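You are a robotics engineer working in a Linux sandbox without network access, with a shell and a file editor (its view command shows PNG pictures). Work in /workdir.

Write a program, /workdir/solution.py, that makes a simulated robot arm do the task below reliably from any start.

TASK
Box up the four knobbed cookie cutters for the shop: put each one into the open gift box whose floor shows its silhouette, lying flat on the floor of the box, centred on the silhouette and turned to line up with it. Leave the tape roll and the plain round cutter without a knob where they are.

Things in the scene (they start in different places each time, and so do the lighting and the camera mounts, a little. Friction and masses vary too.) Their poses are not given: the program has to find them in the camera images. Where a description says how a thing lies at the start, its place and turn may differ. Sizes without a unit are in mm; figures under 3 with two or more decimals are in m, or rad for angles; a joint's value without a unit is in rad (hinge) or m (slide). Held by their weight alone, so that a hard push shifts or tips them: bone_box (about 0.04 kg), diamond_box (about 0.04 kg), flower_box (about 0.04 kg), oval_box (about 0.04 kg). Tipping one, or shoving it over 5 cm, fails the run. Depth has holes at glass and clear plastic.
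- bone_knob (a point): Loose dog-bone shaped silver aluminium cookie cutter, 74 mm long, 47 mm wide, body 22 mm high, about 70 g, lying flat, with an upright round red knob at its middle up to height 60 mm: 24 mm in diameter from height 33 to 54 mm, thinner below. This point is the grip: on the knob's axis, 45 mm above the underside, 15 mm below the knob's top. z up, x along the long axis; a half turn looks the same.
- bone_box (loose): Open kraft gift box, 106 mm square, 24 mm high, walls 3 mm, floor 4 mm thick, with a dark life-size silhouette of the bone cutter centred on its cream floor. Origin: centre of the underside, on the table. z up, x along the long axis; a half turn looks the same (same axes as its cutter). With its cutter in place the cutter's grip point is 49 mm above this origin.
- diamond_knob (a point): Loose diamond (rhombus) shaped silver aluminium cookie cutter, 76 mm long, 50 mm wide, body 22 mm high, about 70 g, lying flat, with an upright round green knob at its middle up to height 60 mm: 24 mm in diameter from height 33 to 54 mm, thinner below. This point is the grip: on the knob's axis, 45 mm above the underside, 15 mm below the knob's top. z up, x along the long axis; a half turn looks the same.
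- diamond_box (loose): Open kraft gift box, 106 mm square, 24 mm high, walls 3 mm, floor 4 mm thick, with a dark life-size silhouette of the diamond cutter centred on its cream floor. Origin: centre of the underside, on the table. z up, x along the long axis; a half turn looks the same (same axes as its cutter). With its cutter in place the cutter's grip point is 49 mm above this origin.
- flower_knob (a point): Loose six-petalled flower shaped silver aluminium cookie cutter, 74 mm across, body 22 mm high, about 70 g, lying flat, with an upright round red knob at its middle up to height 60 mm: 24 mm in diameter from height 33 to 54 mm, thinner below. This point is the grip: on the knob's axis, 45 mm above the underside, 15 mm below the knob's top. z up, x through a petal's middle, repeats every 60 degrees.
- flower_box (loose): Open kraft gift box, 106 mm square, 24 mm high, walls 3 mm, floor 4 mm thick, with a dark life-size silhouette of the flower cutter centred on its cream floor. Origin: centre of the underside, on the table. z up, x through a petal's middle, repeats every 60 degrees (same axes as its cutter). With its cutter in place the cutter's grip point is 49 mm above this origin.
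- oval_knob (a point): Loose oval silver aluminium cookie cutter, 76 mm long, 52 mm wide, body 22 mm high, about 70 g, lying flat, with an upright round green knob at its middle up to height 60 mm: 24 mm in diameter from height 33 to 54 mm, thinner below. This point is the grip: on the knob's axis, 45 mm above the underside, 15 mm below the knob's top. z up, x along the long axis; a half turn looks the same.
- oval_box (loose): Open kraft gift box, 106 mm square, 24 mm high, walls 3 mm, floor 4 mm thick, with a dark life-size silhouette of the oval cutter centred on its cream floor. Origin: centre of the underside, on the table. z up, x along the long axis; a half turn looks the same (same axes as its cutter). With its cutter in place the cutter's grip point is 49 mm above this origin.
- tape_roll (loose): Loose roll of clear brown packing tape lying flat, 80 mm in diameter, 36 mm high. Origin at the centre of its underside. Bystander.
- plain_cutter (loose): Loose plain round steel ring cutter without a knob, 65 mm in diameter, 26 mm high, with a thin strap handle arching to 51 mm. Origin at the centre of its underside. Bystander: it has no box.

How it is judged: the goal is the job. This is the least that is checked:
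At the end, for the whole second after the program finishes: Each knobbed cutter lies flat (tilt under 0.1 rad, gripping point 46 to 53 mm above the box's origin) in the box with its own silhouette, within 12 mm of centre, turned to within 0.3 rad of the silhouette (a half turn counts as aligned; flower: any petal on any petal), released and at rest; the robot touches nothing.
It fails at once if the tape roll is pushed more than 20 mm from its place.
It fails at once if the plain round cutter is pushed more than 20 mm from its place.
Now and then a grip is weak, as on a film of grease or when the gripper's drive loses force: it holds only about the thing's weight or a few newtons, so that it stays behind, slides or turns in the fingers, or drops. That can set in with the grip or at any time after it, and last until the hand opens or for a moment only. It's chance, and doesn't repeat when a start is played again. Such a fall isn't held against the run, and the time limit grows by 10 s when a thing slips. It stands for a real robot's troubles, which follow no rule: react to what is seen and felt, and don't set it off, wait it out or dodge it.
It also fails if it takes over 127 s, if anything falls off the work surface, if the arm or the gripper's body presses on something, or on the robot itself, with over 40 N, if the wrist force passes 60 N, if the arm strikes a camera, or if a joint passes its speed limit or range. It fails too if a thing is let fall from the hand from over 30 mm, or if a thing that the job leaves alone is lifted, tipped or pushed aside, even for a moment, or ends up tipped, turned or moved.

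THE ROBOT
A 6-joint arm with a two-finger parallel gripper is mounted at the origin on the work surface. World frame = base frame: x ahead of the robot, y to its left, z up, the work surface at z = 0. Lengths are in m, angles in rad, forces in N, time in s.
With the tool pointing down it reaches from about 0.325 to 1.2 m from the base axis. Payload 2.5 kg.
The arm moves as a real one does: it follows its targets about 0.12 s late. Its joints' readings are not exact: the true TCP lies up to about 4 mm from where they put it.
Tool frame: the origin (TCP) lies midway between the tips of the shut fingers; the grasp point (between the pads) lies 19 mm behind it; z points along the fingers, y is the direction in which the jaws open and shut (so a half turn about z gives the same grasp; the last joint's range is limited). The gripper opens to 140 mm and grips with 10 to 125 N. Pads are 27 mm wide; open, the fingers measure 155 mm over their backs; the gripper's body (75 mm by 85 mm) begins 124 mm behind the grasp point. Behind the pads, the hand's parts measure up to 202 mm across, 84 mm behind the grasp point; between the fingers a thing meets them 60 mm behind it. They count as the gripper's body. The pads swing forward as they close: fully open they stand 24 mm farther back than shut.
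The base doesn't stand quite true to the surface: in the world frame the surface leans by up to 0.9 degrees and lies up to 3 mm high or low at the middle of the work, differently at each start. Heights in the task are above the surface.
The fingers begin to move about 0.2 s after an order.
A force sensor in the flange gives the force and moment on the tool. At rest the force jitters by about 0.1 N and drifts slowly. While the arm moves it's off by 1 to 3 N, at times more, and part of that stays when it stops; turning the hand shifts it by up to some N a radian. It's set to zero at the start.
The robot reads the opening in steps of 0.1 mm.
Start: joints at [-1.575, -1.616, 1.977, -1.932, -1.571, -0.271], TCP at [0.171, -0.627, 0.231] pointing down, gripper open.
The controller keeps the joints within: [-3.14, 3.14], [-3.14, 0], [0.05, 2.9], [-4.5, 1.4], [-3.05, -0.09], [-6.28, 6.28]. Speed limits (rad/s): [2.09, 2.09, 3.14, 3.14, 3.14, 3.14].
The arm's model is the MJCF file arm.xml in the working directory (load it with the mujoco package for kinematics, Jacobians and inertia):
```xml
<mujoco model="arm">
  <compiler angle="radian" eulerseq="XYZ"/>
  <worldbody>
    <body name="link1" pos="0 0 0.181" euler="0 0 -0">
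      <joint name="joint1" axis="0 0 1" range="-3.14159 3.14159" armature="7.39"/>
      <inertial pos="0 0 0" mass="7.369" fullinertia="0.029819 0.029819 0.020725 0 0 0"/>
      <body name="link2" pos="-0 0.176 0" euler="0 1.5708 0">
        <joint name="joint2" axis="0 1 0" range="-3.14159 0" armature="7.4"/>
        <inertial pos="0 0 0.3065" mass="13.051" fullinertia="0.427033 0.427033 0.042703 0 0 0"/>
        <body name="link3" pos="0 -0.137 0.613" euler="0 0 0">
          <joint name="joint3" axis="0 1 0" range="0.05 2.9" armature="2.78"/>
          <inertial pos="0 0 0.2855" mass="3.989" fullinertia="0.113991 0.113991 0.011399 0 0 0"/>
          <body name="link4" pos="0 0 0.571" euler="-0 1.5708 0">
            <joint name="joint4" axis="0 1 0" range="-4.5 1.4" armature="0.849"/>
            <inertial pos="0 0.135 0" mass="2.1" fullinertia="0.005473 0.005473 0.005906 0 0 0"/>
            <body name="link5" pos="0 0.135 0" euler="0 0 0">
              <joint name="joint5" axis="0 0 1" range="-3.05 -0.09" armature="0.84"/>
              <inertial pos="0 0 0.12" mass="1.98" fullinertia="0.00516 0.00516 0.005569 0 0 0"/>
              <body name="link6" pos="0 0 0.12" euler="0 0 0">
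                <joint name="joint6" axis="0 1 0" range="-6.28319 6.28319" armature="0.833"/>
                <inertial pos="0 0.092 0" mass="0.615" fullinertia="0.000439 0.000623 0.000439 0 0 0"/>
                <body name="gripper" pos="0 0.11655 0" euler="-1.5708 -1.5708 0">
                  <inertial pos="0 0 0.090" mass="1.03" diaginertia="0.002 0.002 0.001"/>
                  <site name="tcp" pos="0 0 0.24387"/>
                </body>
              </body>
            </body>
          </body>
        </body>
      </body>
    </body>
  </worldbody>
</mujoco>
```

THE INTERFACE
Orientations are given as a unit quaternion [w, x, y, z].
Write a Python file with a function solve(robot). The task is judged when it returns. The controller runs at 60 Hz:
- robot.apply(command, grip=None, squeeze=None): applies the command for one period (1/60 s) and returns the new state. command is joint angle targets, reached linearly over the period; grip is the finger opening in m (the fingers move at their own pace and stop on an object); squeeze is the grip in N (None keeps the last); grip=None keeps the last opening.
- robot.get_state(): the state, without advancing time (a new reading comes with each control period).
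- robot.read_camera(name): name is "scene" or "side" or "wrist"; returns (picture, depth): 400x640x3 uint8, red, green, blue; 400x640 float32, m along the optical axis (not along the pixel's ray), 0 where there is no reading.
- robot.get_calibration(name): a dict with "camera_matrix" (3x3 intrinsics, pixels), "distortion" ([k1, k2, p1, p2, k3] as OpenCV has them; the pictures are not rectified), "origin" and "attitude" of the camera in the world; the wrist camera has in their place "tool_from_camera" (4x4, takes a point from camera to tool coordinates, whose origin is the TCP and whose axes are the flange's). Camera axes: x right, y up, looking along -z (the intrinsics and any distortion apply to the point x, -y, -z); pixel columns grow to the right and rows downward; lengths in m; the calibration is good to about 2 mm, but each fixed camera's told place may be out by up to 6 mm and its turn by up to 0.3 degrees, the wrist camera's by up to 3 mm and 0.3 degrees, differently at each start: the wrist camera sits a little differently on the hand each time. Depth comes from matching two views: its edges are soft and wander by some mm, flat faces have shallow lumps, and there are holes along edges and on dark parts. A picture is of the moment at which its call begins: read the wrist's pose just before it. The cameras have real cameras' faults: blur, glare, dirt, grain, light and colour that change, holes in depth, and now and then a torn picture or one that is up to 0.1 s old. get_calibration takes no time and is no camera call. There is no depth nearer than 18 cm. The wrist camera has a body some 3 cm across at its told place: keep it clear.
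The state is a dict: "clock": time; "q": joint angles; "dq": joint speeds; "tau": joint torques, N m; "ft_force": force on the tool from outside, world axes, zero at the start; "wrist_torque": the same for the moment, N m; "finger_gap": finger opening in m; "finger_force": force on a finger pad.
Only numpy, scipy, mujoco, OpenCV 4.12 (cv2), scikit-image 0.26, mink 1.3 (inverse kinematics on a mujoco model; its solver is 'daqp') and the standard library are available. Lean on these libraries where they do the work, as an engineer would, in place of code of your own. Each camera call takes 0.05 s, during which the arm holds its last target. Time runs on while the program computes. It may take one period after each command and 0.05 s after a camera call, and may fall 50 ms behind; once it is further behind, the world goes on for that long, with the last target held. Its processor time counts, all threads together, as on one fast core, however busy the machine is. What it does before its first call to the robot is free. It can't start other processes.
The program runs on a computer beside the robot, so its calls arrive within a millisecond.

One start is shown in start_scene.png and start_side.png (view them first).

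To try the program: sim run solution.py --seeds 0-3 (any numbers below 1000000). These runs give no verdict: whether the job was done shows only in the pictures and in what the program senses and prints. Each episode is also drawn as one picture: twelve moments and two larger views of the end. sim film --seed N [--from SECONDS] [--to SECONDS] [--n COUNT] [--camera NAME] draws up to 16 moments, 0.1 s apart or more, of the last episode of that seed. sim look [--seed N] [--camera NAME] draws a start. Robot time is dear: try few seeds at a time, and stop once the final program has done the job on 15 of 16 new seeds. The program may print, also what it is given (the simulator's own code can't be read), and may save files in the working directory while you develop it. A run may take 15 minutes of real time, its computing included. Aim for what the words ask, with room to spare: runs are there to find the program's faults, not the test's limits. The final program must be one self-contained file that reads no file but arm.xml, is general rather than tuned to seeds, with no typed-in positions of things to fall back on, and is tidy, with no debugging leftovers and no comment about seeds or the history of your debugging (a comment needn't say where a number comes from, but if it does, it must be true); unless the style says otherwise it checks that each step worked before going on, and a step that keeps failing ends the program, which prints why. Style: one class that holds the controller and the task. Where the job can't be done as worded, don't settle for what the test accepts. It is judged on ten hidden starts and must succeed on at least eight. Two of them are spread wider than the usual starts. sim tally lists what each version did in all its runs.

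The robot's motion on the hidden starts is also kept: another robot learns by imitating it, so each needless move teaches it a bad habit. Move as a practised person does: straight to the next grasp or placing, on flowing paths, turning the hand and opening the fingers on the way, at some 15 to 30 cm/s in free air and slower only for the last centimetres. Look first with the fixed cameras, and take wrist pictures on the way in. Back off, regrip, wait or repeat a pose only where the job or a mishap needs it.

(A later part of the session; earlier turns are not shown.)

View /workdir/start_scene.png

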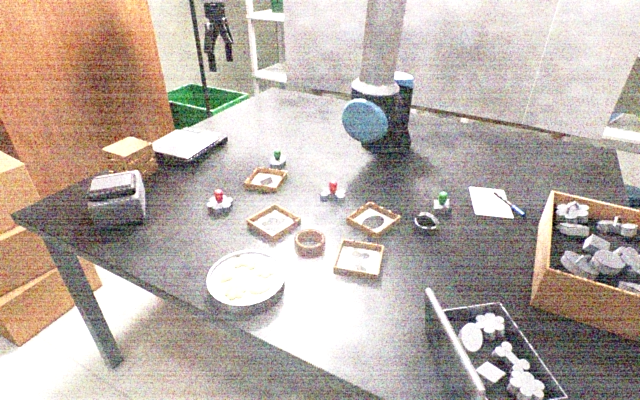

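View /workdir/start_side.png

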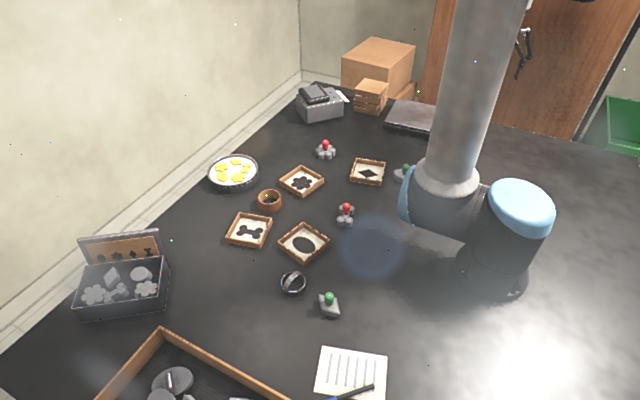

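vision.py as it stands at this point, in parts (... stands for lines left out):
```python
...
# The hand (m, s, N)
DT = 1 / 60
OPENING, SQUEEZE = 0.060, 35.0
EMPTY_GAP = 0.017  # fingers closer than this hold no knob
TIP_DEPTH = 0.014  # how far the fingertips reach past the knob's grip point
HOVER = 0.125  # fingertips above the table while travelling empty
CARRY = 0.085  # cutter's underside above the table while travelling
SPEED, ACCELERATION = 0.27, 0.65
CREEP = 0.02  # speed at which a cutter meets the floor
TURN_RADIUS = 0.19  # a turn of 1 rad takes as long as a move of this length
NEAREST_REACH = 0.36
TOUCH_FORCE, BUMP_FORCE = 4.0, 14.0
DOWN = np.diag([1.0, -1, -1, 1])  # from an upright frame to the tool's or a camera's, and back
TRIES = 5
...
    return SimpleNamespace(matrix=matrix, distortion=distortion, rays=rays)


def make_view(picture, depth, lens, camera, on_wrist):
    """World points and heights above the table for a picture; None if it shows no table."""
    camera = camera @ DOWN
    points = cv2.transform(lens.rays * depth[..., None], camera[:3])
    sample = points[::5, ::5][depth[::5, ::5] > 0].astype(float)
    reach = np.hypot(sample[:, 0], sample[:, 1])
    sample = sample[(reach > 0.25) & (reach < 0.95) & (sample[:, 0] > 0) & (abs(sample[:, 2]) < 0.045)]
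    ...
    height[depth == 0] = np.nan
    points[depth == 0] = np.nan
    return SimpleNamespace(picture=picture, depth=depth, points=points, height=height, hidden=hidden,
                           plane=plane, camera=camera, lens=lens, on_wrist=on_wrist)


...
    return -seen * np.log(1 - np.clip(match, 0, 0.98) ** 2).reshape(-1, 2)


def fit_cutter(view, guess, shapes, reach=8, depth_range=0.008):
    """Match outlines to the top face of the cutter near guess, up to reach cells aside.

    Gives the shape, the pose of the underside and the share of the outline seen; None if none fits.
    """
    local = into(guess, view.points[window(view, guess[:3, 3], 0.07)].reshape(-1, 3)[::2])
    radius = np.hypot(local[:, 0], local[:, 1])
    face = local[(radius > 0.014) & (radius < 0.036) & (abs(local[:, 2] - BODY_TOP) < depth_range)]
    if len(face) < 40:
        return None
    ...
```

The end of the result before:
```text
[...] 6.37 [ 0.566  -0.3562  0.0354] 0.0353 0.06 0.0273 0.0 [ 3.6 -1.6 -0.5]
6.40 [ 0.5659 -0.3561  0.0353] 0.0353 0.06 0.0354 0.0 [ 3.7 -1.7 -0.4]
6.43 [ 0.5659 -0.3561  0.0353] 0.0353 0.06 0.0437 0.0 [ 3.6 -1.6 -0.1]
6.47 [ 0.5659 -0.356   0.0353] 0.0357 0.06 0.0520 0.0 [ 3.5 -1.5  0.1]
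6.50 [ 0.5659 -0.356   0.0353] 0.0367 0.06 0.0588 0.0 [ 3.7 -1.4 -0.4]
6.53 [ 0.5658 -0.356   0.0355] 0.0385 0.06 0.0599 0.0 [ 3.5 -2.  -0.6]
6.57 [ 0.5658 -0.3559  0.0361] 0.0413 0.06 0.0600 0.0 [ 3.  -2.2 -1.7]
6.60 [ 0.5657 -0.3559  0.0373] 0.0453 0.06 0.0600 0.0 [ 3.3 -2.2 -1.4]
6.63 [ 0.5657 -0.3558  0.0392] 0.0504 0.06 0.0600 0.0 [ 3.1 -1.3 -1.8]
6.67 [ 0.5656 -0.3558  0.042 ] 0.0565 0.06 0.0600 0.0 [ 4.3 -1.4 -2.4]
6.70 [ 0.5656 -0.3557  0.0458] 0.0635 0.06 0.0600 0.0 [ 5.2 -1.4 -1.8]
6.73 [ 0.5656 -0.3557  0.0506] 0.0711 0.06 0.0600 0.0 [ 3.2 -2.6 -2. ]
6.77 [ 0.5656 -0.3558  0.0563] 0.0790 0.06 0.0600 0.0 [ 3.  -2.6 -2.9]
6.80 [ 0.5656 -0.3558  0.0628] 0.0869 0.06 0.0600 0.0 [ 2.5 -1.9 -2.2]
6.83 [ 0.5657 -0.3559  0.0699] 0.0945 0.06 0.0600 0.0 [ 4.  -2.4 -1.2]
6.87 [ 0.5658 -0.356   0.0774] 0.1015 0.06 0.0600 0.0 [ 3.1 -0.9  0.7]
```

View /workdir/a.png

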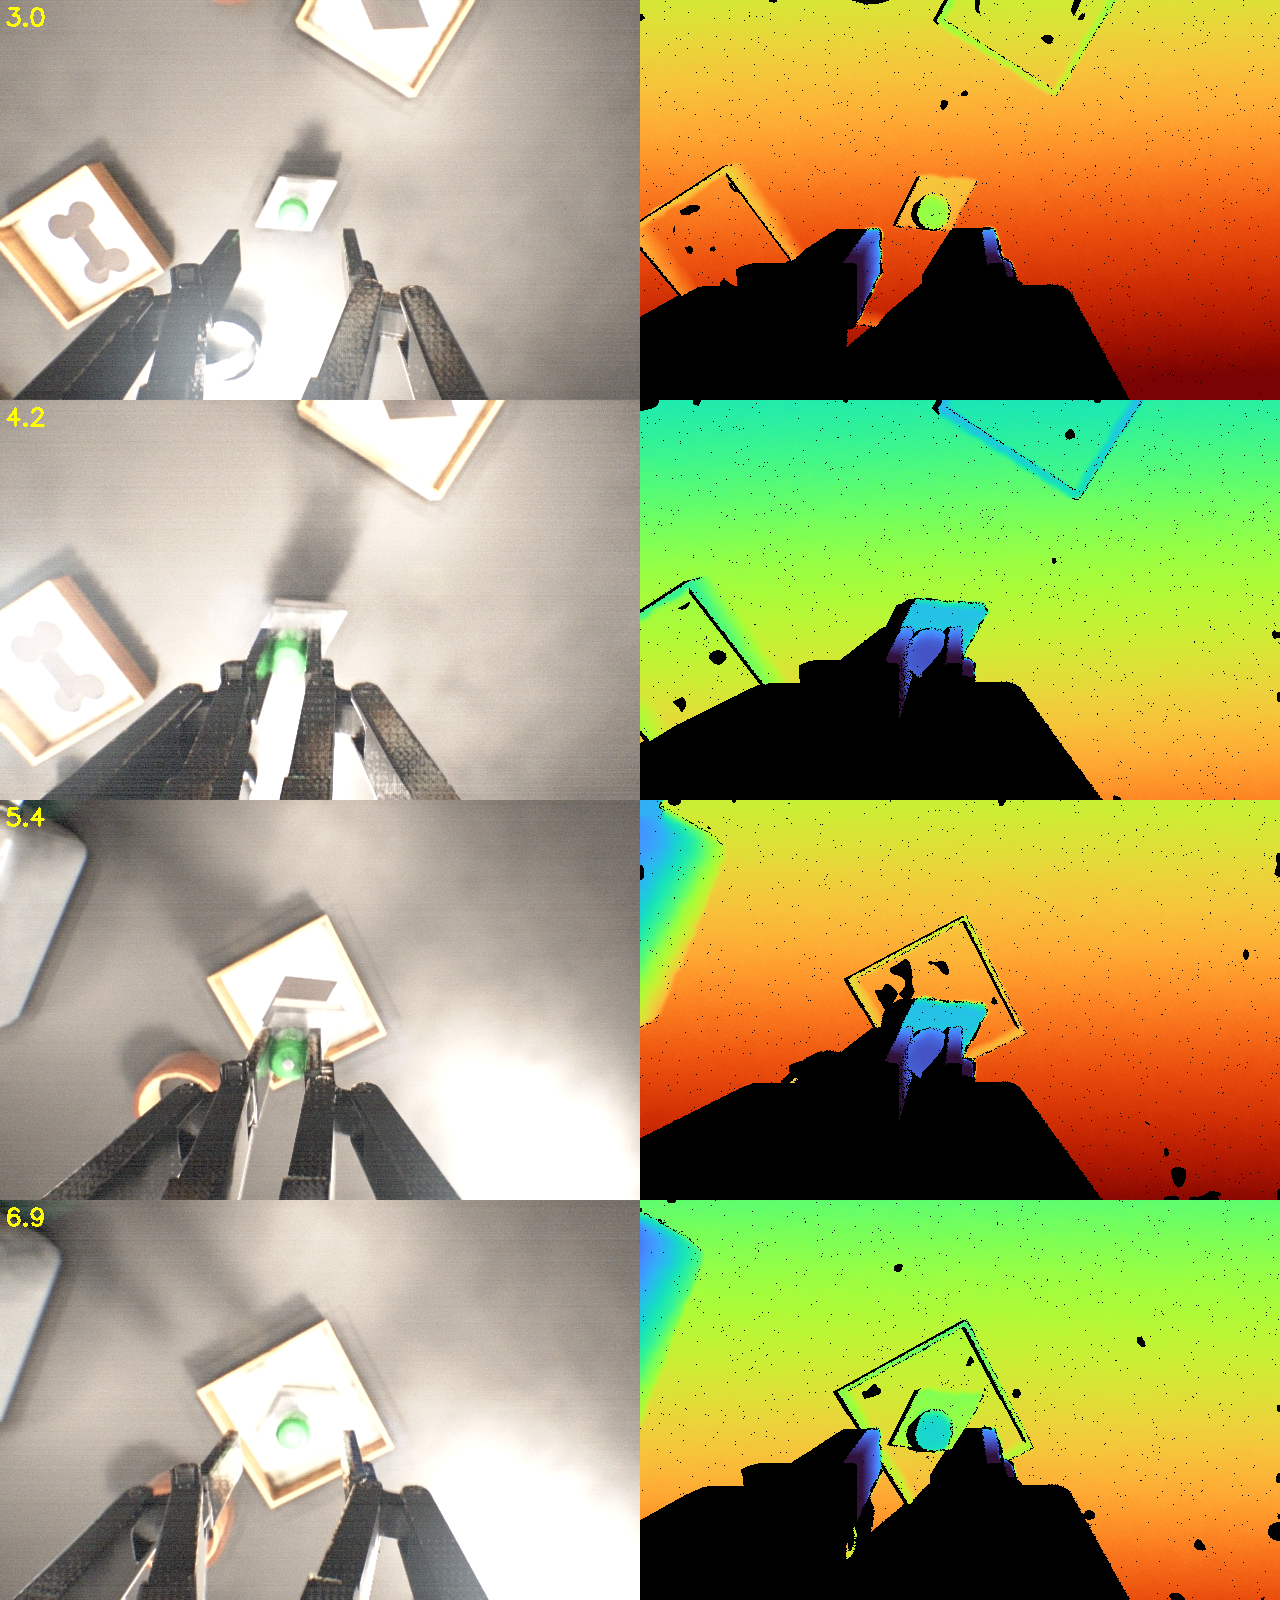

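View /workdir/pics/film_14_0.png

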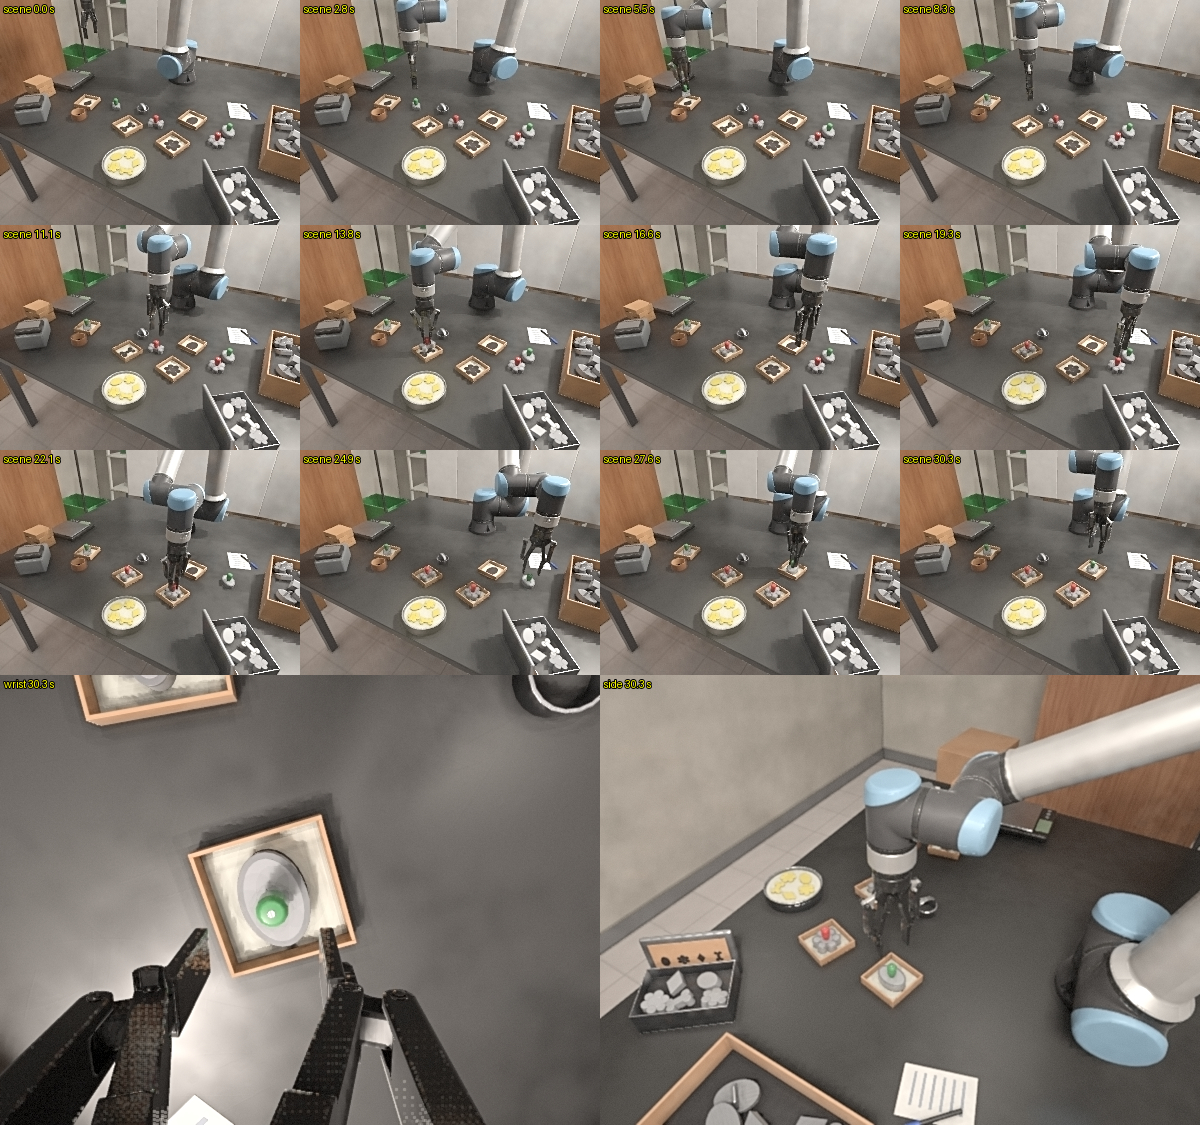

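```bash
cd /workdir; python - <<'E'
s=open('vision.py').read()
s=s.replace("EMPTY_GAP = 0.017  # fingers closer than this hold no knob","EMPTY_GAP = 0.008  # fingers closer than this hold nothing")
s=s.replace("CREEP = 0.02 ","CREEP = 0.014 ").replace("TOUCH_FORCE, BUMP_FORCE = 4.0,","TOUCH_FORCE, BUMP_FORCE = 3.5,")
s=s.replace("reach=8, depth_range=0.008):","reach, sunk=0.008):").replace('up to reach cells aside.','up to reach cells aside and sunk lower.')
s=s.replace("    face = local[(radius > 0.014) & (radius < 0.036) & (abs(local[:, 2] - BODY_TOP) < depth_range)]",
"    face = local[(radius > 0.014) & (radius < 0.036) & (local[:, 2] > BODY_TOP - sunk) & (local[:, 2] < BODY_TOP + 0.007)]")
open('vision.py','w').write(s)
s=open('control.py').read()
def rep(a,b):
    global s
    assert s.count(a)==1,a
    s=s.replace(a,b)
def between(a,b,new):
    global s
    i=s.index(a);j=s.index(b,i);s=s[:i]+new+s[j:]
rep('''        self.forces = [np.array(self.state["ft_force"])]
''','''        self.forces, self.recent_hands = [np.array(self.state["ft_force"])], []
        self.table_offsets = []  # the table as the wrist camera sees it, less as the fixed ones do
''')
rep('''        self.state = self.robot.apply(''','''        self.recent_hands = [self.hand()] + self.recent_hands[:6]
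        self.state = self.robot.apply(''')
between("    def look(self, name)","    def look_over",'''    def look(self, name):
        """A view from a fixed camera; None if the picture is of no use."""
        calibration = self.calibration[name]
        camera = frame(calibration["origin"])
        camera[:3, :3] = Rotation.from_quat(calibration["attitude"], scalar_first=True).as_matrix()
        return make_view(*self.robot.read_camera(name), self.lens[name], camera, None)

    def glance(self):
        """A view from the wrist camera. An old picture shows the table out of place and is dated back."""
        self.state = self.robot.get_state()
        hands = [self.hand()] + self.recent_hands
        images = self.robot.read_camera("wrist")
        mount = DOWN @ np.array(self.calibration["wrist"]["tool_from_camera"])
        view = make_view(*images, self.lens["wrist"], hands[0] @ mount, hands[0])
        if view is None:
            return None
        offset = table_z(view.plane - self.plane, hands[0][:3, 3])
        offsets = offset + np.array([hand[2, 3] - hands[0][2, 3] for hand in hands])
        errors = abs(offsets - np.median(self.table_offsets or [offset]))
        age = errors.argmin() if errors[0] > errors.min() + 0.003 else 0
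        self.table_offsets.append(offsets[age])
        self.say(f"DBG glance {offset:.4f} age {age} {(view.plane - self.plane)[:2].round(3)}")
        return make_view(*images, self.lens["wrist"], hands[age] @ mount, hands[age]) if age else view

''')
s=s.replace('self.look("wrist")','self.glance()')
between("    def measure_in_hand","    def is_seated",'''    def measure_in_hand(self, view, cutter):
        """Note how the cutter now sits in the fingers; returns how far it has slid, None if it isn't seen."""
        expected = view and view.hand @ cutter.in_hand
        fit = view and fit_cutter(view, expected, [cutter.shape], reach=3, sunk=0.03)
        if not fit or fit.quality < 0.7:
            self.say(f"DBG hand none {fit}")
            return None
        moved = np.linalg.inv(expected) @ fit.pose
        turn = wrap(yaw_of(moved), PERIOD[cutter.shape])
        self.say(f"DBG hand {moved[:3,3].round(4)} {turn:.2f} tilt {tilt_of(moved):.2f} seen {fit.seen:.2f} q {fit.quality:.2f}")
        # Only part of the outline shows, so a small turn or lean is more likely the measurement's own.
        if abs(turn) < 0.13 and tilt_of(moved) < 0.1:
            moved = frame([0, 0, moved[2, 3]])
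        cutter.in_hand = cutter.in_hand @ moved
        return -moved[2, 3]

''')
rep('''        if self.follow(left=0.28):
            return False
        duration = self.stroke(self.grasp(cutter, yaw, over_knob) - self.goal())
        if self.follow(left=duration / 2):
            return False
        view = self.glance()
        if not self.measure_cutter(view, cutter):
            return False
''','''        if self.follow(left=0.28):
            return False
        if not self.table_offsets:
            self.glance()  # taken in level flight, it is the yardstick for later pictures
        duration = self.stroke(self.grasp(cutter, yaw, over_knob) - self.goal())
        if self.follow(left=duration / 2):
            return False
        view = self.see(cutter)
        if view is None:
            return False
''')
between("    def measure_cutter","    def accept",'''    def see(self, cutter):
        """Refine a cutter's pose with the wrist camera; the view in which it was seen well, or None."""
        for _ in range(2):
            view = self.glance()
            if view and self.accept(fit_cutter(view, cutter.pose, SHAPES_OF[cutter.colour], reach=10), cutter):
                return view
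            self.follow(left=max(self.time_left() - 0.1, 0))
        return None

''')
rep('''        if not fit or fit.quality < 0.72 or''','''        self.say(f"DBG fit {fit and (fit.shape, round(float(fit.quality),2), round(float(fit.seen),2))}")
        if not fit or fit.quality < 0.72 or''')
between("    def take(","    def placing",'''    def take(self, cutter):
        """Close on the knob and lift; returns whether the cutter came along in a sound grip."""
        self.grip = 0.0
        self.wait(lambda: self.state["finger_gap"] < 0.03 and self.state["finger_force"] > 0.6 * SQUEEZE, 0.8)
        if not 0.017 < self.state["finger_gap"] < 0.03:
            return False
        self.holding = True
        start = self.hand()
        cutter.in_hand = np.linalg.inv(start) @ cutter.pose
        cutter.in_hand[1, 3] = 0  # the jaws centre the knob
        self.stroke([0, 0, max(CARRY - self.height(cutter.pose[:3, 3]), 0.055)])
        self.wait(lambda: False, 0.07)  # the jolt of the closing jaws is no bump
        self.forces = self.forces[-1:]
        if self.follow(lambda: self.hand()[2, 3] > start[2, 3] + 0.028) == "lost":
            return False
        slid = self.measure_in_hand(self.glance(), cutter)
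        if slid is None or slid < 0.003:
            return True
        self.brake(0.15)
        self.lower(self.vector(cutter.pose @ np.linalg.inv(cutter.in_hand), self.goal()[3]))
        self.let_go()
        return False

    def lower(self, pose):
        """Go down to a hand pose (vector), the last bit slowly, until the cutter is felt to stand."""
        duration = self.stroke(pose + [0, 0, 0.004, 0, 0, 0] - self.goal())
        creeping = self.stroke([0, 0, -0.008], CREEP, delay=duration - 0.15)
        return self.follow(left=creeping - 0.1) or self.follow(touch=True)

    def let_go(self):
        self.grip, self.holding = OPENING, False
        if not self.wait(lambda: self.state["finger_gap"] > 0.03, 2.0):
            raise RuntimeError("the fingers don't open")

''')
between("    def deliver(","    def pack(",'''    def deliver(self, cutter):
        """Carry the cutter to its box and lower it to the floor; returns what cut the move short, if anything."""
        over_rim = BOX_RIM - BOX_FLOOR + 0.014
        self.travel(self.placing(cutter, CARRY - BOX_FLOOR))
        if event := self.follow(left=0.28):
            return event
        duration = self.stroke(self.placing(cutter, over_rim) - self.goal())
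        if event := self.follow(left=duration / 2):
            return event
        view = self.glance()
        self.measure_in_hand(view, cutter)
        ok = self.measure_box(view, self.box_for(cutter.shape)[0])
        correction = self.placing(cutter, over_rim) - self.goal()
        self.say(f"DBG box {ok} {correction.round(4)}")
        self.stroke(correction)
        if np.linalg.norm(correction * [1, 1, 1, 0.04, 0.04, 0.04]) > 0.008 and (event := self.follow(left=0.1)):
            return event
        event = self.lower(self.placing(cutter, 0.0))
        self.say(f"DBG end {event} {(self.hand() @ cutter.in_hand)[2,3] - self.seat(cutter.shape)[2,3]:.4f}")
        return event

    def place(self, cutter):
        """Stand the cutter in its box, going up and in again after a bump; returns False if it was lost."""
        for _ in range(TRIES):
            event = self.deliver(cutter)
            cutter.pose = self.hand() @ cutter.in_hand
            if event == "lost":
                return False
            if event != "bump" or abs(into(self.seat(cutter.shape), cutter.pose[:3, 3])[2]) < 0.01:
                return True
            self.say("bumped into something")
            self.stroke([0, 0, max(CARRY - self.height(cutter.pose[:3, 3]), 0.02)])
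            self.settle()
        raise RuntimeError(f"something is in the way of the {cutter.shape} cutter")

    def release(self, cutter):
        """Let go, and check on the way up how the cutter lies; returns whether it was seen."""
        self.let_go()
        self.rise_to(HOVER)
        self.follow(lambda: self.height(self.hand()[:3, 3]) > 0.078)
        view = self.see(cutter)
        if view:
            self.measure_box(view, self.box_for(cutter.shape)[0])
            cutter.boxed = self.is_seated(cutter)
        return view is not None

''')
rep('''        if not self.deliver(cutter):
            self.say(f"lost the {cutter.shape} cutter on the way")
            cutter.pose = self.hand() @ cutter.in_hand
''','''        if not self.place(cutter):
            self.say(f"lost the {cutter.shape} cutter on the way")
''')
rep('cutter stayed behind"','cutter isn\'t held well"')
open('control.py','w').write(s)
s=open('vision.py').read()
rep("lens, camera, on_wrist):","lens, camera, hand):")
rep('''    camera = camera @ DOWN
''','''    camera, on_wrist = camera @ DOWN, hand is not None
''')
rep("lens=lens, on_wrist=on_wrist)","lens=lens, hand=hand, on_wrist=on_wrist)")
rep('''None if it shows no table."""''','''None if it shows no table.

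    hand is the hand's pose for a wrist picture and None for a fixed camera's.
    """''')
open('vision.py','w').write(s)
E
cat >> logwrap.py <<'E'
    weak=[round(l[2]['clock'],2) for a,l in zip(w.log,w.log[1:]) if l[1]==0 and a[2]['finger_force']>20>=l[2]['finger_force']]
    print('force drops at',weak)
E
sh build.sh; sim run dev.py --seeds 1-4 > o.txt; cat o.txt
```

```text
seed 1: ran (30.57 s, 0.33 s of it while the program computed)
  peaks (forces smoothed over 0.04 s; joint_speed as a share of its limit): {'wrist_N': 16.66, 'joint_speed': 0.36}
  printed:
    [  2.1 s] DBG glance 0.0097 age 0 [0.002 0.003]
    [  2.4 s] DBG glance 0.0096 age 0 [0.002 0.003]
    [  2.4 s] DBG fit None
    [  2.6 s] DBG glance 0.0096 age 0 [0.002 0.003]
    [  2.6 s] DBG fit None
    [  2.8 s] the cutter isn't where it was expected
    [  3.4 s] DBG glance 0.0098 age 0 [0.002 0.003]
    [  3.4 s] DBG fit ('diamond', 0.93, 0.48)
    [  3.4 s] found the diamond cutter, leaning 0.01 rad
    [  3.4 s] DBG seat diamond [ 0.0396 -0.4858  0.0057] -1.03 0.01
    [  3.9 s] DBG glance 0.0097 age 0 [0.002 0.003]
    [  3.9 s] DBG fit ('diamond', 0.9, 0.5)
    [  3.9 s] DBG seat diamond [ 0.0389 -0.4843  0.0057] -1.08 0.02
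    [  3.9 s] DBG corr [-0.0008  0.0011  0.      0.     -0.      0.    ]
    [  5.1 s] DBG glance 0.0097 age 0 [0.002 0.003]
    [  5.1 s] DBG hand [ 0.0031  0.0017 -0.    ] 0.00 tilt 0.01 seen 0.36 q 0.89
    [  7.4 s] DBG glance 0.0096 age 0 [-0.002  0.002]
    [  7.4 s] DBG hand [ 0.0017  0.0017 -0.0002] 0.00 tilt 0.01 seen 0.34 q 0.91
    [  7.4 s] DBG box True [0.0016 0.0093 0.0098 0.018  0.     0.    ]
    [  8.4 s] DBG end touch -0.0001
    [  9.1 s] DBG glance 0.0096 age 0 [-0.002  0.002]
    [  9.1 s] DBG fit ('diamond', 0.91, 0.47)
    [  9.1 s] DBG seat diamond [ 0.0023  0.0017 -0.0001] 0.00 0.03
    [  9.1 s] the diamond cutter is in its box
    [ 10.1 s] DBG glance 0.0096 age 0 [-0.001  0.002]
    [ 10.1 s] DBG fit None
    [ 10.3 s] DBG glance 0.0096 age 0 [-0.001  0.002]
    [ 10.3 s] DBG fit ('oval', 0.71, 0.08)
    [ 10.4 s] the cutter isn't where it was expected
    [ 11.1 s] DBG glance 0.0098 age 0 [-0.001  0.002]
    [ 11.1 s] DBG fit ('oval', 0.95, 0.59)
    [ 11.1 s] found the oval cutter, leaning 0.02 rad
    [ 11.1 s] DBG seat oval [-0.1108 -0.2531  0.0075] -1.41 0.02
    [ 11.5 s] DBG glance 0.0097 age 0 [-0.001  0.002]
    [ 11.5 s] DBG fit ('oval', 0.94, 0.63)
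    [ 11.5 s] DBG seat oval [-0.1107 -0.253   0.0074] -1.36 0.02
    [ 11.5 s] DBG corr [-0.0001 -0.     -0.0001  0.     -0.      0.    ]
    [ 12.8 s] DBG glance 0.0097 age 0 [-0.001  0.002]
    [ 12.8 s] DBG hand [-0.0015 -0.0033 -0.0001] 0.00 tilt 0.01 seen 0.42 q 0.95
    [ 14.2 s] DBG glance 0.0093 age 0 [-0.003  0.001]
    [ 14.2 s] DBG hand [-0.0014 -0.0033  0.    ] 0.05 tilt 0.01 seen 0.42 q 0.96
    [ 14.2 s] DBG box True [-0.0031  0.0089  0.0093  0.0303  0.      0.    ]
    [ 15.2 s] DBG end touch 0.0001
    [ 15.9 s] DBG glance 0.0094 age 0 [-0.003  0.   ]
    [ 15.9 s] DBG fit ('oval', 0.95, 0.62)
    [ 15.9 s] DBG seat oval [-0.0004  0.0026 -0.    ] -0.05 0.02
    [ 15.9 s] the oval cutter is in its box
    [ 17.1 s] DBG glance 0.0094 age 0 [-0.003  0.001]
    [ 17.1 s] DBG fit None
    [ 17.2 s] DBG glance 0.0095 age 0 [-0.002  0.001]
    [ 17.2 s] DBG fit None
    [ 17.4 s] the cutter isn't where it was expected
    [ 18.0 s] DBG glance 0.0095 age 0 [-0.002  0.001]
    [ 18.0 s] DBG fit ('bone', 0.88, 0.71)
    [ 18.0 s] found the bone cutter, leaning 0.02 rad
    [ 18.0 s] DBG seat bone [ 0.3001  0.4536 -0.0066] -1.21 0.02
    [ 18.6 s] DBG glance 0.0095 age 0 [-0.003  0.001]
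    [ 18.6 s] DBG fit ('bone', 0.89, 0.74)
    [ 18.6 s] DBG seat bone [ 0.2987  0.4532 -0.0066] -1.21 0.02
    [ 18.6 s] DBG corr [-0.0012 -0.001  -0.0001  0.     -0.      0.    ]
    [ 19.9 s] DBG glance 0.0095 age 0 [-0.003  0.001]
    [ 19.9 s] DBG hand [ 0.003  -0.003  -0.0002] -0.05 tilt 0.00 seen 0.45 q 0.89
    [ 22.4 s] DBG glance 0.0095 age 0 [-0.001  0.001]
    [ 22.4 s] DBG hand [ 0.003  -0.0045 -0.    ] -0.05 tilt 0.00 seen 0.45 q 0.89
    [ 22.4 s] DBG box True [-0.0047 -0.0007 -0.0001 -0.0008  0.      0.    ]
    [ 23.1 s] DBG end touch 0.0000
    [ 23.8 s] DBG glance 0.0096 age 0 [-0.001  0.001]
    [ 23.8 s] DBG fit ('bone', 0.86, 0.68)
    [ 23.8 s] DBG seat bone [-0.0036  0.0032 -0.0002] -0.00 0.01
    [ 23.8 s] the bone cutter is in its box
    [ 24.8 s] DBG glance 0.0095 age 0 [-0.002  0.001]
    [ 24.8 s] DBG fit ('flower', 0.83, 0.53)
    [ 24.8 s] DBG seat flower [-0.0302 -0.1776 -0.008 ] 0.23 0.06
    [ 24.8 s] DBG corr [-0.0066  0.0051  0.0052  0.     -0.      0.    ]
    [ 26.1 s] DBG glance 0.0096 age 0 [-0.002  0.001]
    [ 26.1 s] DBG hand [-0.0013  0.0034  0.0039] 0.05 tilt 0.05 seen 0.48 q 0.91
    [ 27.2 s] DBG glance 0.0095 age 0 [-0.003  0.001]
    [ 27.2 s] DBG hand [-0.0012  0.0035 -0.0001] 0.05 tilt 0.05 seen 0.47 q 0.92
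    [ 27.2 s] DBG box True [ 0.0001  0.0014 -0.      0.0063  0.      0.    ]
    [ 28.0 s] DBG end touch -0.0004
    [ 28.7 s] DBG glance 0.0096 age 0 [-0.003  0.001]
    [ 28.7 s] DBG fit ('flower', 0.91, 0.61)
    [ 28.7 s] DBG seat flower [-0.0042  0.0048 -0.0001] 0.05 0.02
    [ 28.7 s] the flower cutter is in its box
    data/r_18286033.pkl
    force drops at []
seed 2: ran (25.92 s, 0.34 s of it while the program computed)
  peaks (forces smoothed over 0.04 s; joint_speed as a share of its limit): {'wrist_N': 15.78, 'joint_speed': 0.52}
  printed:
    [  2.4 s] DBG glance 0.0049 age 0 [-0.006 -0.001]
    [  2.7 s] DBG glance 0.0046 age 0 [-0.006 -0.001]
    [  2.7 s] DBG fit ('oval', 0.94, 0.69)
    [  2.7 s] DBG seat oval [-0.0051  0.1377 -0.0023] 0.69 0.02
    [  2.7 s] DBG corr [-0.0045 -0.0019  0.0045  0.     -0.      0.    ]
    [  3.9 s] DBG glance 0.0048 age 0 [-0.006 -0.001]
    [  3.9 s] DBG hand [-0.0014 -0.0016 -0.    ] -0.05 tilt 0.01 seen 0.42 q 0.94
    [  4.9 s] DBG glance 0.0049 age 0 [-0.005  0.001]
    [  4.9 s] DBG hand [ 0.     -0.0016 -0.    ] -0.05 tilt 0.01 seen 0.40 q 0.95
    [  4.9 s] DBG box True [ 0.0013 -0.0008  0.0003  0.0029  0.      0.    ]
    [  5.7 s] DBG end touch 0.0002
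    [  6.4 s] DBG glance 0.0051 age 0 [-0.004  0.001]
    [  6.4 s] DBG fit ('oval', 0.94, 0.65)
    [  6.4 s] DBG seat oval [ 0.0003  0.0009 -0.0001] -0.01 0.02
    [  6.4 s] the oval cutter is in its box
    [  8.0 s] DBG glance 0.0043 age 0 [-0.006 -0.001]
    [  8.0 s] DBG fit ('flower', 0.92, 0.67)
    [  8.0 s] DBG seat flower [-0.0369 -0.5213 -0.0073] -0.06 0.01
    [  8.0 s] DBG corr [-0.0015 -0.0018  0.0041  0.     -0.      0.    ]
    [  9.2 s] DBG glance 0.0045 age 0 [-0.006 -0.001]
    [  9.2 s] DBG hand [-0.0014 -0.0014  0.0001] -0.05 tilt 0.01 seen 0.47 q 0.92
    [ 11.6 s] DBG glance 0.0023 age 0 [-0.007 -0.003]
    [ 11.6 s] DBG hand [-0.0013 -0.0014  0.    ] -0.05 tilt 0.01 seen 0.47 q 0.92
    [ 11.6 s] DBG box True [-0.0063  0.0007  0.0023  0.0152  0.      0.    ]
    [ 12.4 s] DBG end touch -0.0000
    [ 13.1 s] DBG glance 0.0024 age 0 [-0.007 -0.003]
    [ 13.1 s] DBG fit ('flower', 0.88, 0.63)
    [ 13.1 s] DBG seat flower [ 0.0007 -0.0005 -0.0002] 0.01 0.02
    [ 13.1 s] the flower cutter is in its box
    [ 14.7 s] DBG glance 0.0030 age 0 [-0.005 -0.006]
    [ 14.7 s] DBG fit ('bone', 0.88, 0.57)
    [ 14.7 s] DBG seat bone [-0.1937  0.2193  0.0019] -0.16 0.01
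    [ 14.7 s] DBG corr [-0.0073 -0.0017  0.003   0.     -0.      0.    ]
    [ 15.9 s] DBG glance 0.0032 age 0 [-0.005 -0.005]
    [ 15.9 s] DBG hand [-0.0018 -0.0015 -0.0002] 0.05 tilt 0.01 seen 0.45 q 0.88
    [ 17.5 s] DBG glance 0.0035 age 0 [-0.004 -0.004]
    [ 17.5 s] DBG hand [-0.0001 -0.0015  0.0001] 0.05 tilt 0.01 seen 0.44 q 0.89
    [ 17.5 s] DBG box True [-0.0061 -0.0016  0.0034 -0.0212  0.      0.    ]
    [ 18.3 s] DBG end touch -0.0000
    [ 19.0 s] DBG glance 0.0036 age 0 [-0.004 -0.004]
    [ 19.0 s] DBG fit ('bone', 0.87, 0.63)
    [ 19.0 s] DBG seat bone [-0.0007  0.0017 -0.0001] -0.00 0.01
    [ 19.0 s] the bone cutter is in its box
    [ 20.0 s] DBG glance 0.0029 age 0 [-0.004 -0.005]
    [ 20.0 s] DBG fit ('diamond', 0.88, 0.57)
    [ 20.0 s] DBG seat diamond [ 0.1752  0.1189 -0.0038] -1.21 0.01
    [ 20.0 s] DBG corr [-0.0057 -0.0032  0.0026  0.     -0.      0.    ]
    [ 21.2 s] DBG glance 0.0031 age 0 [-0.004 -0.005]
    [ 21.2 s] DBG hand [-0.0001  0.      0.0001] -0.05 tilt 0.00 seen 0.38 q 0.90
    [ 22.6 s] DBG glance 0.0039 age 0 [-0.003 -0.002]
    [ 22.6 s] DBG hand [-0.0001 -0.0001 -0.0001] 0.00 tilt 0.01 seen 0.38 q 0.88
    [ 22.6 s] DBG box True [ 0.001  -0.0022 -0.0003 -0.0091  0.      0.    ]
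    [ 23.4 s] DBG end touch -0.0002
    [ 24.1 s] DBG glance 0.0040 age 0 [-0.002 -0.002]
    [ 24.1 s] DBG fit ('diamond', 0.9, 0.55)
    [ 24.1 s] DBG seat diamond [-0.001  -0.0008  0.    ] -0.00 0.01
    [ 24.1 s] the diamond cutter is in its box
    data/r_18272121.pkl
    force drops at []
seed 3: ran (29.35 s, 0.35 s of it while the program computed)
  peaks (forces smoothed over 0.04 s; joint_speed as a share of its limit): {'wrist_N': 16.35, 'joint_speed': 0.53}
  printed:
    [  2.8 s] DBG glance 0.0006 age 0 [-0.002  0.008]
    [  3.1 s] DBG glance 0.0005 age 0 [-0.003  0.008]
    [  3.1 s] DBG fit ('flower', 0.93, 0.68)
    [  3.1 s] DBG seat flower [-0.0863 -0.3754 -0.0051] -0.37 0.02
    [  3.1 s] DBG corr [-0.0018  0.0027  0.0005  0.     -0.      0.    ]
    [  4.3 s] DBG glance 0.0007 age 0 [-0.003  0.008]
    [  4.3 s] DBG hand [ 0.0014 -0.     -0.0003] -0.00 tilt 0.00 seen 0.43 q 0.92
    [  6.2 s] DBG glance 0.0016 age 0 [-0.005  0.006]
    [  6.2 s] DBG hand [ 0.0015 -0.0001 -0.    ] 0.00 tilt 0.00 seen 0.44 q 0.92
    [  6.2 s] DBG box True [-0.0018  0.005   0.0017  0.0093  0.      0.    ]
    [  7.0 s] DBG end touch -0.0002
    [  7.7 s] DBG glance 0.0018 age 0 [-0.005  0.006]
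    [  7.7 s] DBG fit ('flower', 0.88, 0.61)
    [  7.7 s] DBG seat flower [-0.0004  0.0037 -0.0002] -0.05 0.01
    [  7.7 s] the flower cutter is in its box
    [  8.8 s] DBG glance 0.0021 age 0 [-0.003  0.006]
    [  8.8 s] DBG fit ('diamond', 0.87, 0.55)
    [  8.8 s] DBG seat diamond [ 0.0381  0.3143 -0.0009] -1.29 0.01
    [  8.8 s] DBG corr [-0.0014  0.0013  0.0019  0.     -0.      0.    ]
    [ 10.0 s] DBG glance 0.0023 age 0 [-0.003  0.006]
    [ 10.0 s] DBG hand [ 0.0019 -0.001   0.0004] -0.05 tilt 0.03 seen 0.32 q 0.89
    [ 11.6 s] DBG glance 0.0016 age 0 [-0.006  0.005]
    [ 11.6 s] DBG hand [ 0.0019 -0.0011  0.    ] -0.05 tilt 0.03 seen 0.32 q 0.91
    [ 11.6 s] DBG box True [-0.0024 -0.0003  0.0007 -0.0009  0.      0.    ]
    [ 12.4 s] DBG end touch 0.0005
    [ 13.1 s] DBG glance 0.0017 age 0 [-0.006  0.005]
    [ 13.1 s] DBG fit ('diamond', 0.87, 0.51)
    [ 13.1 s] DBG seat diamond [-0.0045  0.0014 -0.0002] -0.00 0.01
    [ 13.1 s] the diamond cutter is in its box
    [ 14.0 s] DBG glance 0.0012 age 0 [-0.006  0.004]
    [ 14.0 s] DBG fit ('bone', 0.88, 0.59)
    [ 14.0 s] DBG seat bone [-0.0855  0.2376 -0.0039] -1.47 0.01
    [ 14.0 s] DBG corr [-0.0031  0.0014  0.001   0.     -0.      0.    ]
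    [ 15.2 s] DBG glance 0.0013 age 0 [-0.006  0.003]
    [ 15.2 s] DBG hand [-0.0001  0.0015 -0.0002] 0.00 tilt 0.00 seen 0.44 q 0.89
    [ 16.9 s] DBG glance 0.0001 age 0 [-0.003  0.008]
    [ 16.9 s] DBG hand [-0.0001  0.0001 -0.    ] 0.00 tilt 0.01 seen 0.46 q 0.88
    [ 16.9 s] DBG box True [ 0.0002 -0.0002  0.0005  0.0058  0.      0.    ]
    [ 17.7 s] DBG end touch 0.0002
    [ 18.4 s] DBG glance 0.0002 age 0 [-0.003  0.007]
    [ 18.4 s] DBG fit ('bone', 0.87, 0.53)
    [ 18.4 s] DBG seat bone [-0.0001  0.0023 -0.    ] 0.00 0.01
    [ 18.4 s] the bone cutter is in its box
    [ 20.0 s] DBG glance 0.0011 age 0 [-0.006  0.004]
    [ 20.0 s] DBG fit ('oval', 0.93, 0.66)
    [ 20.0 s] DBG seat oval [ 0.2013  0.3275 -0.    ] -0.96 0.00
    [ 20.0 s] DBG corr [-0.0046  0.0015  0.001   0.     -0.      0.    ]
    [ 21.2 s] DBG glance 0.0012 age 0 [-0.005  0.004]
    [ 21.2 s] DBG hand [ 0.0014 -0.     -0.0003] -0.10 tilt 0.00 seen 0.45 q 0.94
    [ 21.6 s] lost the oval cutter on the way
    [ 22.1 s] DBG glance 0.0011 age 0 [-0.005  0.004]
    [ 22.1 s] DBG fit ('oval', 0.94, 0.74)
    [ 22.1 s] found the oval cutter, leaning 0.01 rad
    [ 22.1 s] DBG seat oval [2.093e-01 3.258e-01 1.000e-04] 1.23 0.01
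    [ 22.9 s] DBG glance 0.0011 age 0 [-0.006  0.004]
    [ 22.9 s] DBG fit ('oval', 0.94, 0.64)
    [ 22.9 s] DBG seat oval [ 0.2098  0.3272 -0.    ] 1.23 0.02
    [ 22.9 s] DBG corr [-0.0001  0.0014 -0.0002  0.     -0.      0.    ]
    [ 24.1 s] DBG glance 0.0012 age 0 [-0.005  0.004]
    [ 24.1 s] DBG hand [0.0013 0.0004 0.    ] 0.10 tilt 0.02 seen 0.41 q 0.96
    [ 26.0 s] DBG glance -0.0003 age 0 [-0.003  0.008]
    [ 26.0 s] DBG hand [ 0.0014  0.0003 -0.0001] 0.10 tilt 0.01 seen 0.41 q 0.94
    [ 26.0 s] DBG box True [-0.0013 -0.0009  0.001  -0.0141  0.      0.    ]
    [ 26.8 s] DBG end touch 0.0002
    [ 27.5 s] DBG glance -0.0002 age 0 [-0.003  0.008]
    [ 27.5 s] DBG fit ('oval', 0.94, 0.57)
    [ 27.5 s] DBG seat oval [ 0.0002  0.0017 -0.0001] -0.05 0.01
    [ 27.5 s] the oval cutter is in its box
    data/r_18301969.pkl
    force drops at [21.38]
seed 4: ran (29.06 s, 0.34 s of it while the program computed)
  peaks (forces smoothed over 0.04 s; joint_speed as a share of its limit): {'wrist_N': 15.18, 'joint_speed': 0.35}
  printed:
    [  2.6 s] DBG glance -0.0006 age 0 [0.002 0.001]
    [  3.0 s] DBG glance -0.0007 age 0 [0.002 0.001]
    [  3.0 s] DBG fit ('flower', 0.92, 0.69)
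    [  3.0 s] DBG seat flower [-0.0609 -0.4539 -0.0036] -0.30 0.01
    [  3.0 s] DBG corr [-0.0027 -0.006  -0.0008  0.     -0.      0.    ]
    [  4.2 s] DBG glance -0.0007 age 0 [0.002 0.002]
    [  4.2 s] DBG hand [ 0.0002 -0.0015 -0.0003] 0.00 tilt 0.01 seen 0.42 q 0.92
    [  6.4 s] DBG glance -0.0013 age 0 [0. 0.]
    [  6.4 s] DBG hand [ 0.0002 -0.0016 -0.    ] 0.00 tilt 0.01 seen 0.43 q 0.93
    [  6.4 s] DBG box True [-0.0023  0.003  -0.0013 -0.0068  0.      0.    ]
    [  7.2 s] DBG end touch -0.0002
    [  7.9 s] DBG glance -0.0013 age 0 [ 0.001 -0.   ]
    [  7.9 s] DBG fit ('flower', 0.89, 0.6)
    [  7.9 s] DBG seat flower [ 0.0012 -0.0004 -0.0002] 0.00 0.01
    [  7.9 s] the flower cutter is in its box
    [  8.9 s] DBG glance -0.0011 age 0 [ 0.001 -0.   ]
    [  8.9 s] DBG fit ('oval', 0.94, 0.67)
    [  8.9 s] DBG seat oval [-0.0506  0.1752 -0.004 ] 0.87 0.01
    [  8.9 s] DBG corr [-0.0058 -0.0014 -0.0011  0.     -0.      0.    ]
    [ 10.1 s] DBG glance -0.0011 age 0 [ 0.001 -0.001]
    [ 10.1 s] DBG hand [-0.0013 -0.0002 -0.0002] 0.21 tilt 0.01 seen 0.39 q 0.95
    [ 11.3 s] DBG glance -0.0007 age 0 [ 0.002 -0.001]
    [ 11.3 s] DBG hand [ 0.     -0.0015 -0.0001] -0.16 tilt 0.00 seen 0.39 q 0.95
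    [ 11.3 s] DBG box True [-0.001   0.0012  0.0004  0.1606  0.      0.    ]
    [ 12.1 s] DBG end touch -0.0002
    [ 12.9 s] DBG glance -0.0007 age 0 [ 0.002 -0.001]
    [ 12.9 s] DBG fit ('oval', 0.95, 0.6)
    [ 12.9 s] DBG seat oval [ 0.001   0.0002 -0.0002] -0.10 0.01
    [ 12.9 s] the oval cutter is in its box
    [ 15.3 s] DBG glance -0.0019 age 0 [-0.001 -0.001]
    [ 15.3 s] DBG fit ('diamond', 0.93, 0.56)
    [ 15.3 s] DBG seat diamond [ 0.0131  0.3073 -0.0058] 1.42 0.01
    [ 15.3 s] DBG corr [-0.0027 -0.     -0.0022  0.     -0.      0.    ]
    [ 16.5 s] DBG glance -0.0019 age 0 [-0.001 -0.001]
    [ 16.5 s] DBG hand [0.0006 0.0007 0.0004] 0.05 tilt 0.04 seen 0.30 q 0.90
    [ 18.1 s] DBG glance -0.0013 age 0 [0.001 0.   ]
    [ 18.1 s] DBG hand [0.0006 0.0006 0.    ] 0.05 tilt 0.04 seen 0.30 q 0.91
    [ 18.1 s] DBG box True [-0.0037 -0.0031  0.0004  0.0016  0.      0.    ]
    [ 18.9 s] DBG end touch 0.0003
    [ 19.6 s] DBG glance -0.0012 age 0 [0.001 0.   ]
    [ 19.6 s] DBG fit ('diamond', 0.91, 0.54)
    [ 19.6 s] DBG seat diamond [ 0.0015 -0.     -0.0002] 0.06 0.01
    [ 19.6 s] the diamond cutter is in its box
    [ 21.1 s] DBG glance -0.0019 age 0 [-0.    -0.001]
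    [ 21.1 s] DBG fit ('bone', 0.89, 0.5)
    [ 21.1 s] DBG seat bone [-0.3256  0.7138 -0.0046] -0.72 0.01
    [ 21.1 s] DBG corr [-0.0043  0.     -0.0022  0.     -0.      0.    ]
    [ 22.3 s] DBG glance -0.0019 age 0 [-0.  0.]
    [ 22.3 s] DBG hand [-0.0015 -0.0002 -0.0002] 0.00 tilt 0.01 seen 0.45 q 0.89
    [ 25.7 s] DBG glance -0.0007 age 0 [0.001 0.002]
    [ 25.7 s] DBG hand [-0.0015 -0.0002  0.    ] 0.05 tilt 0.01 seen 0.44 q 0.90
    [ 25.7 s] DBG box True [-0.0013  0.0007  0.0005 -0.0138  0.      0.    ]
    [ 26.5 s] DBG end touch -0.0002
    [ 27.2 s] DBG glance -0.0006 age 0 [0.001 0.002]
    [ 27.2 s] DBG fit ('bone', 0.88, 0.55)
    [ 27.2 s] DBG seat bone [ 0.0012  0.0019 -0.0002] 0.00 0.01
    [ 27.2 s] the bone cutter is in its box
    data/r_18281254.pkl
    force drops at []
seed 1 drawn, picture: /workdir/pics/film_18_1.png
seed 2 drawn, picture: /workdir/pics/film_18_2.png
seed 3 drawn, picture: /workdir/pics/film_18_3.png
seed 4 drawn, picture: /workdir/pics/film_18_4.png
4 run
```

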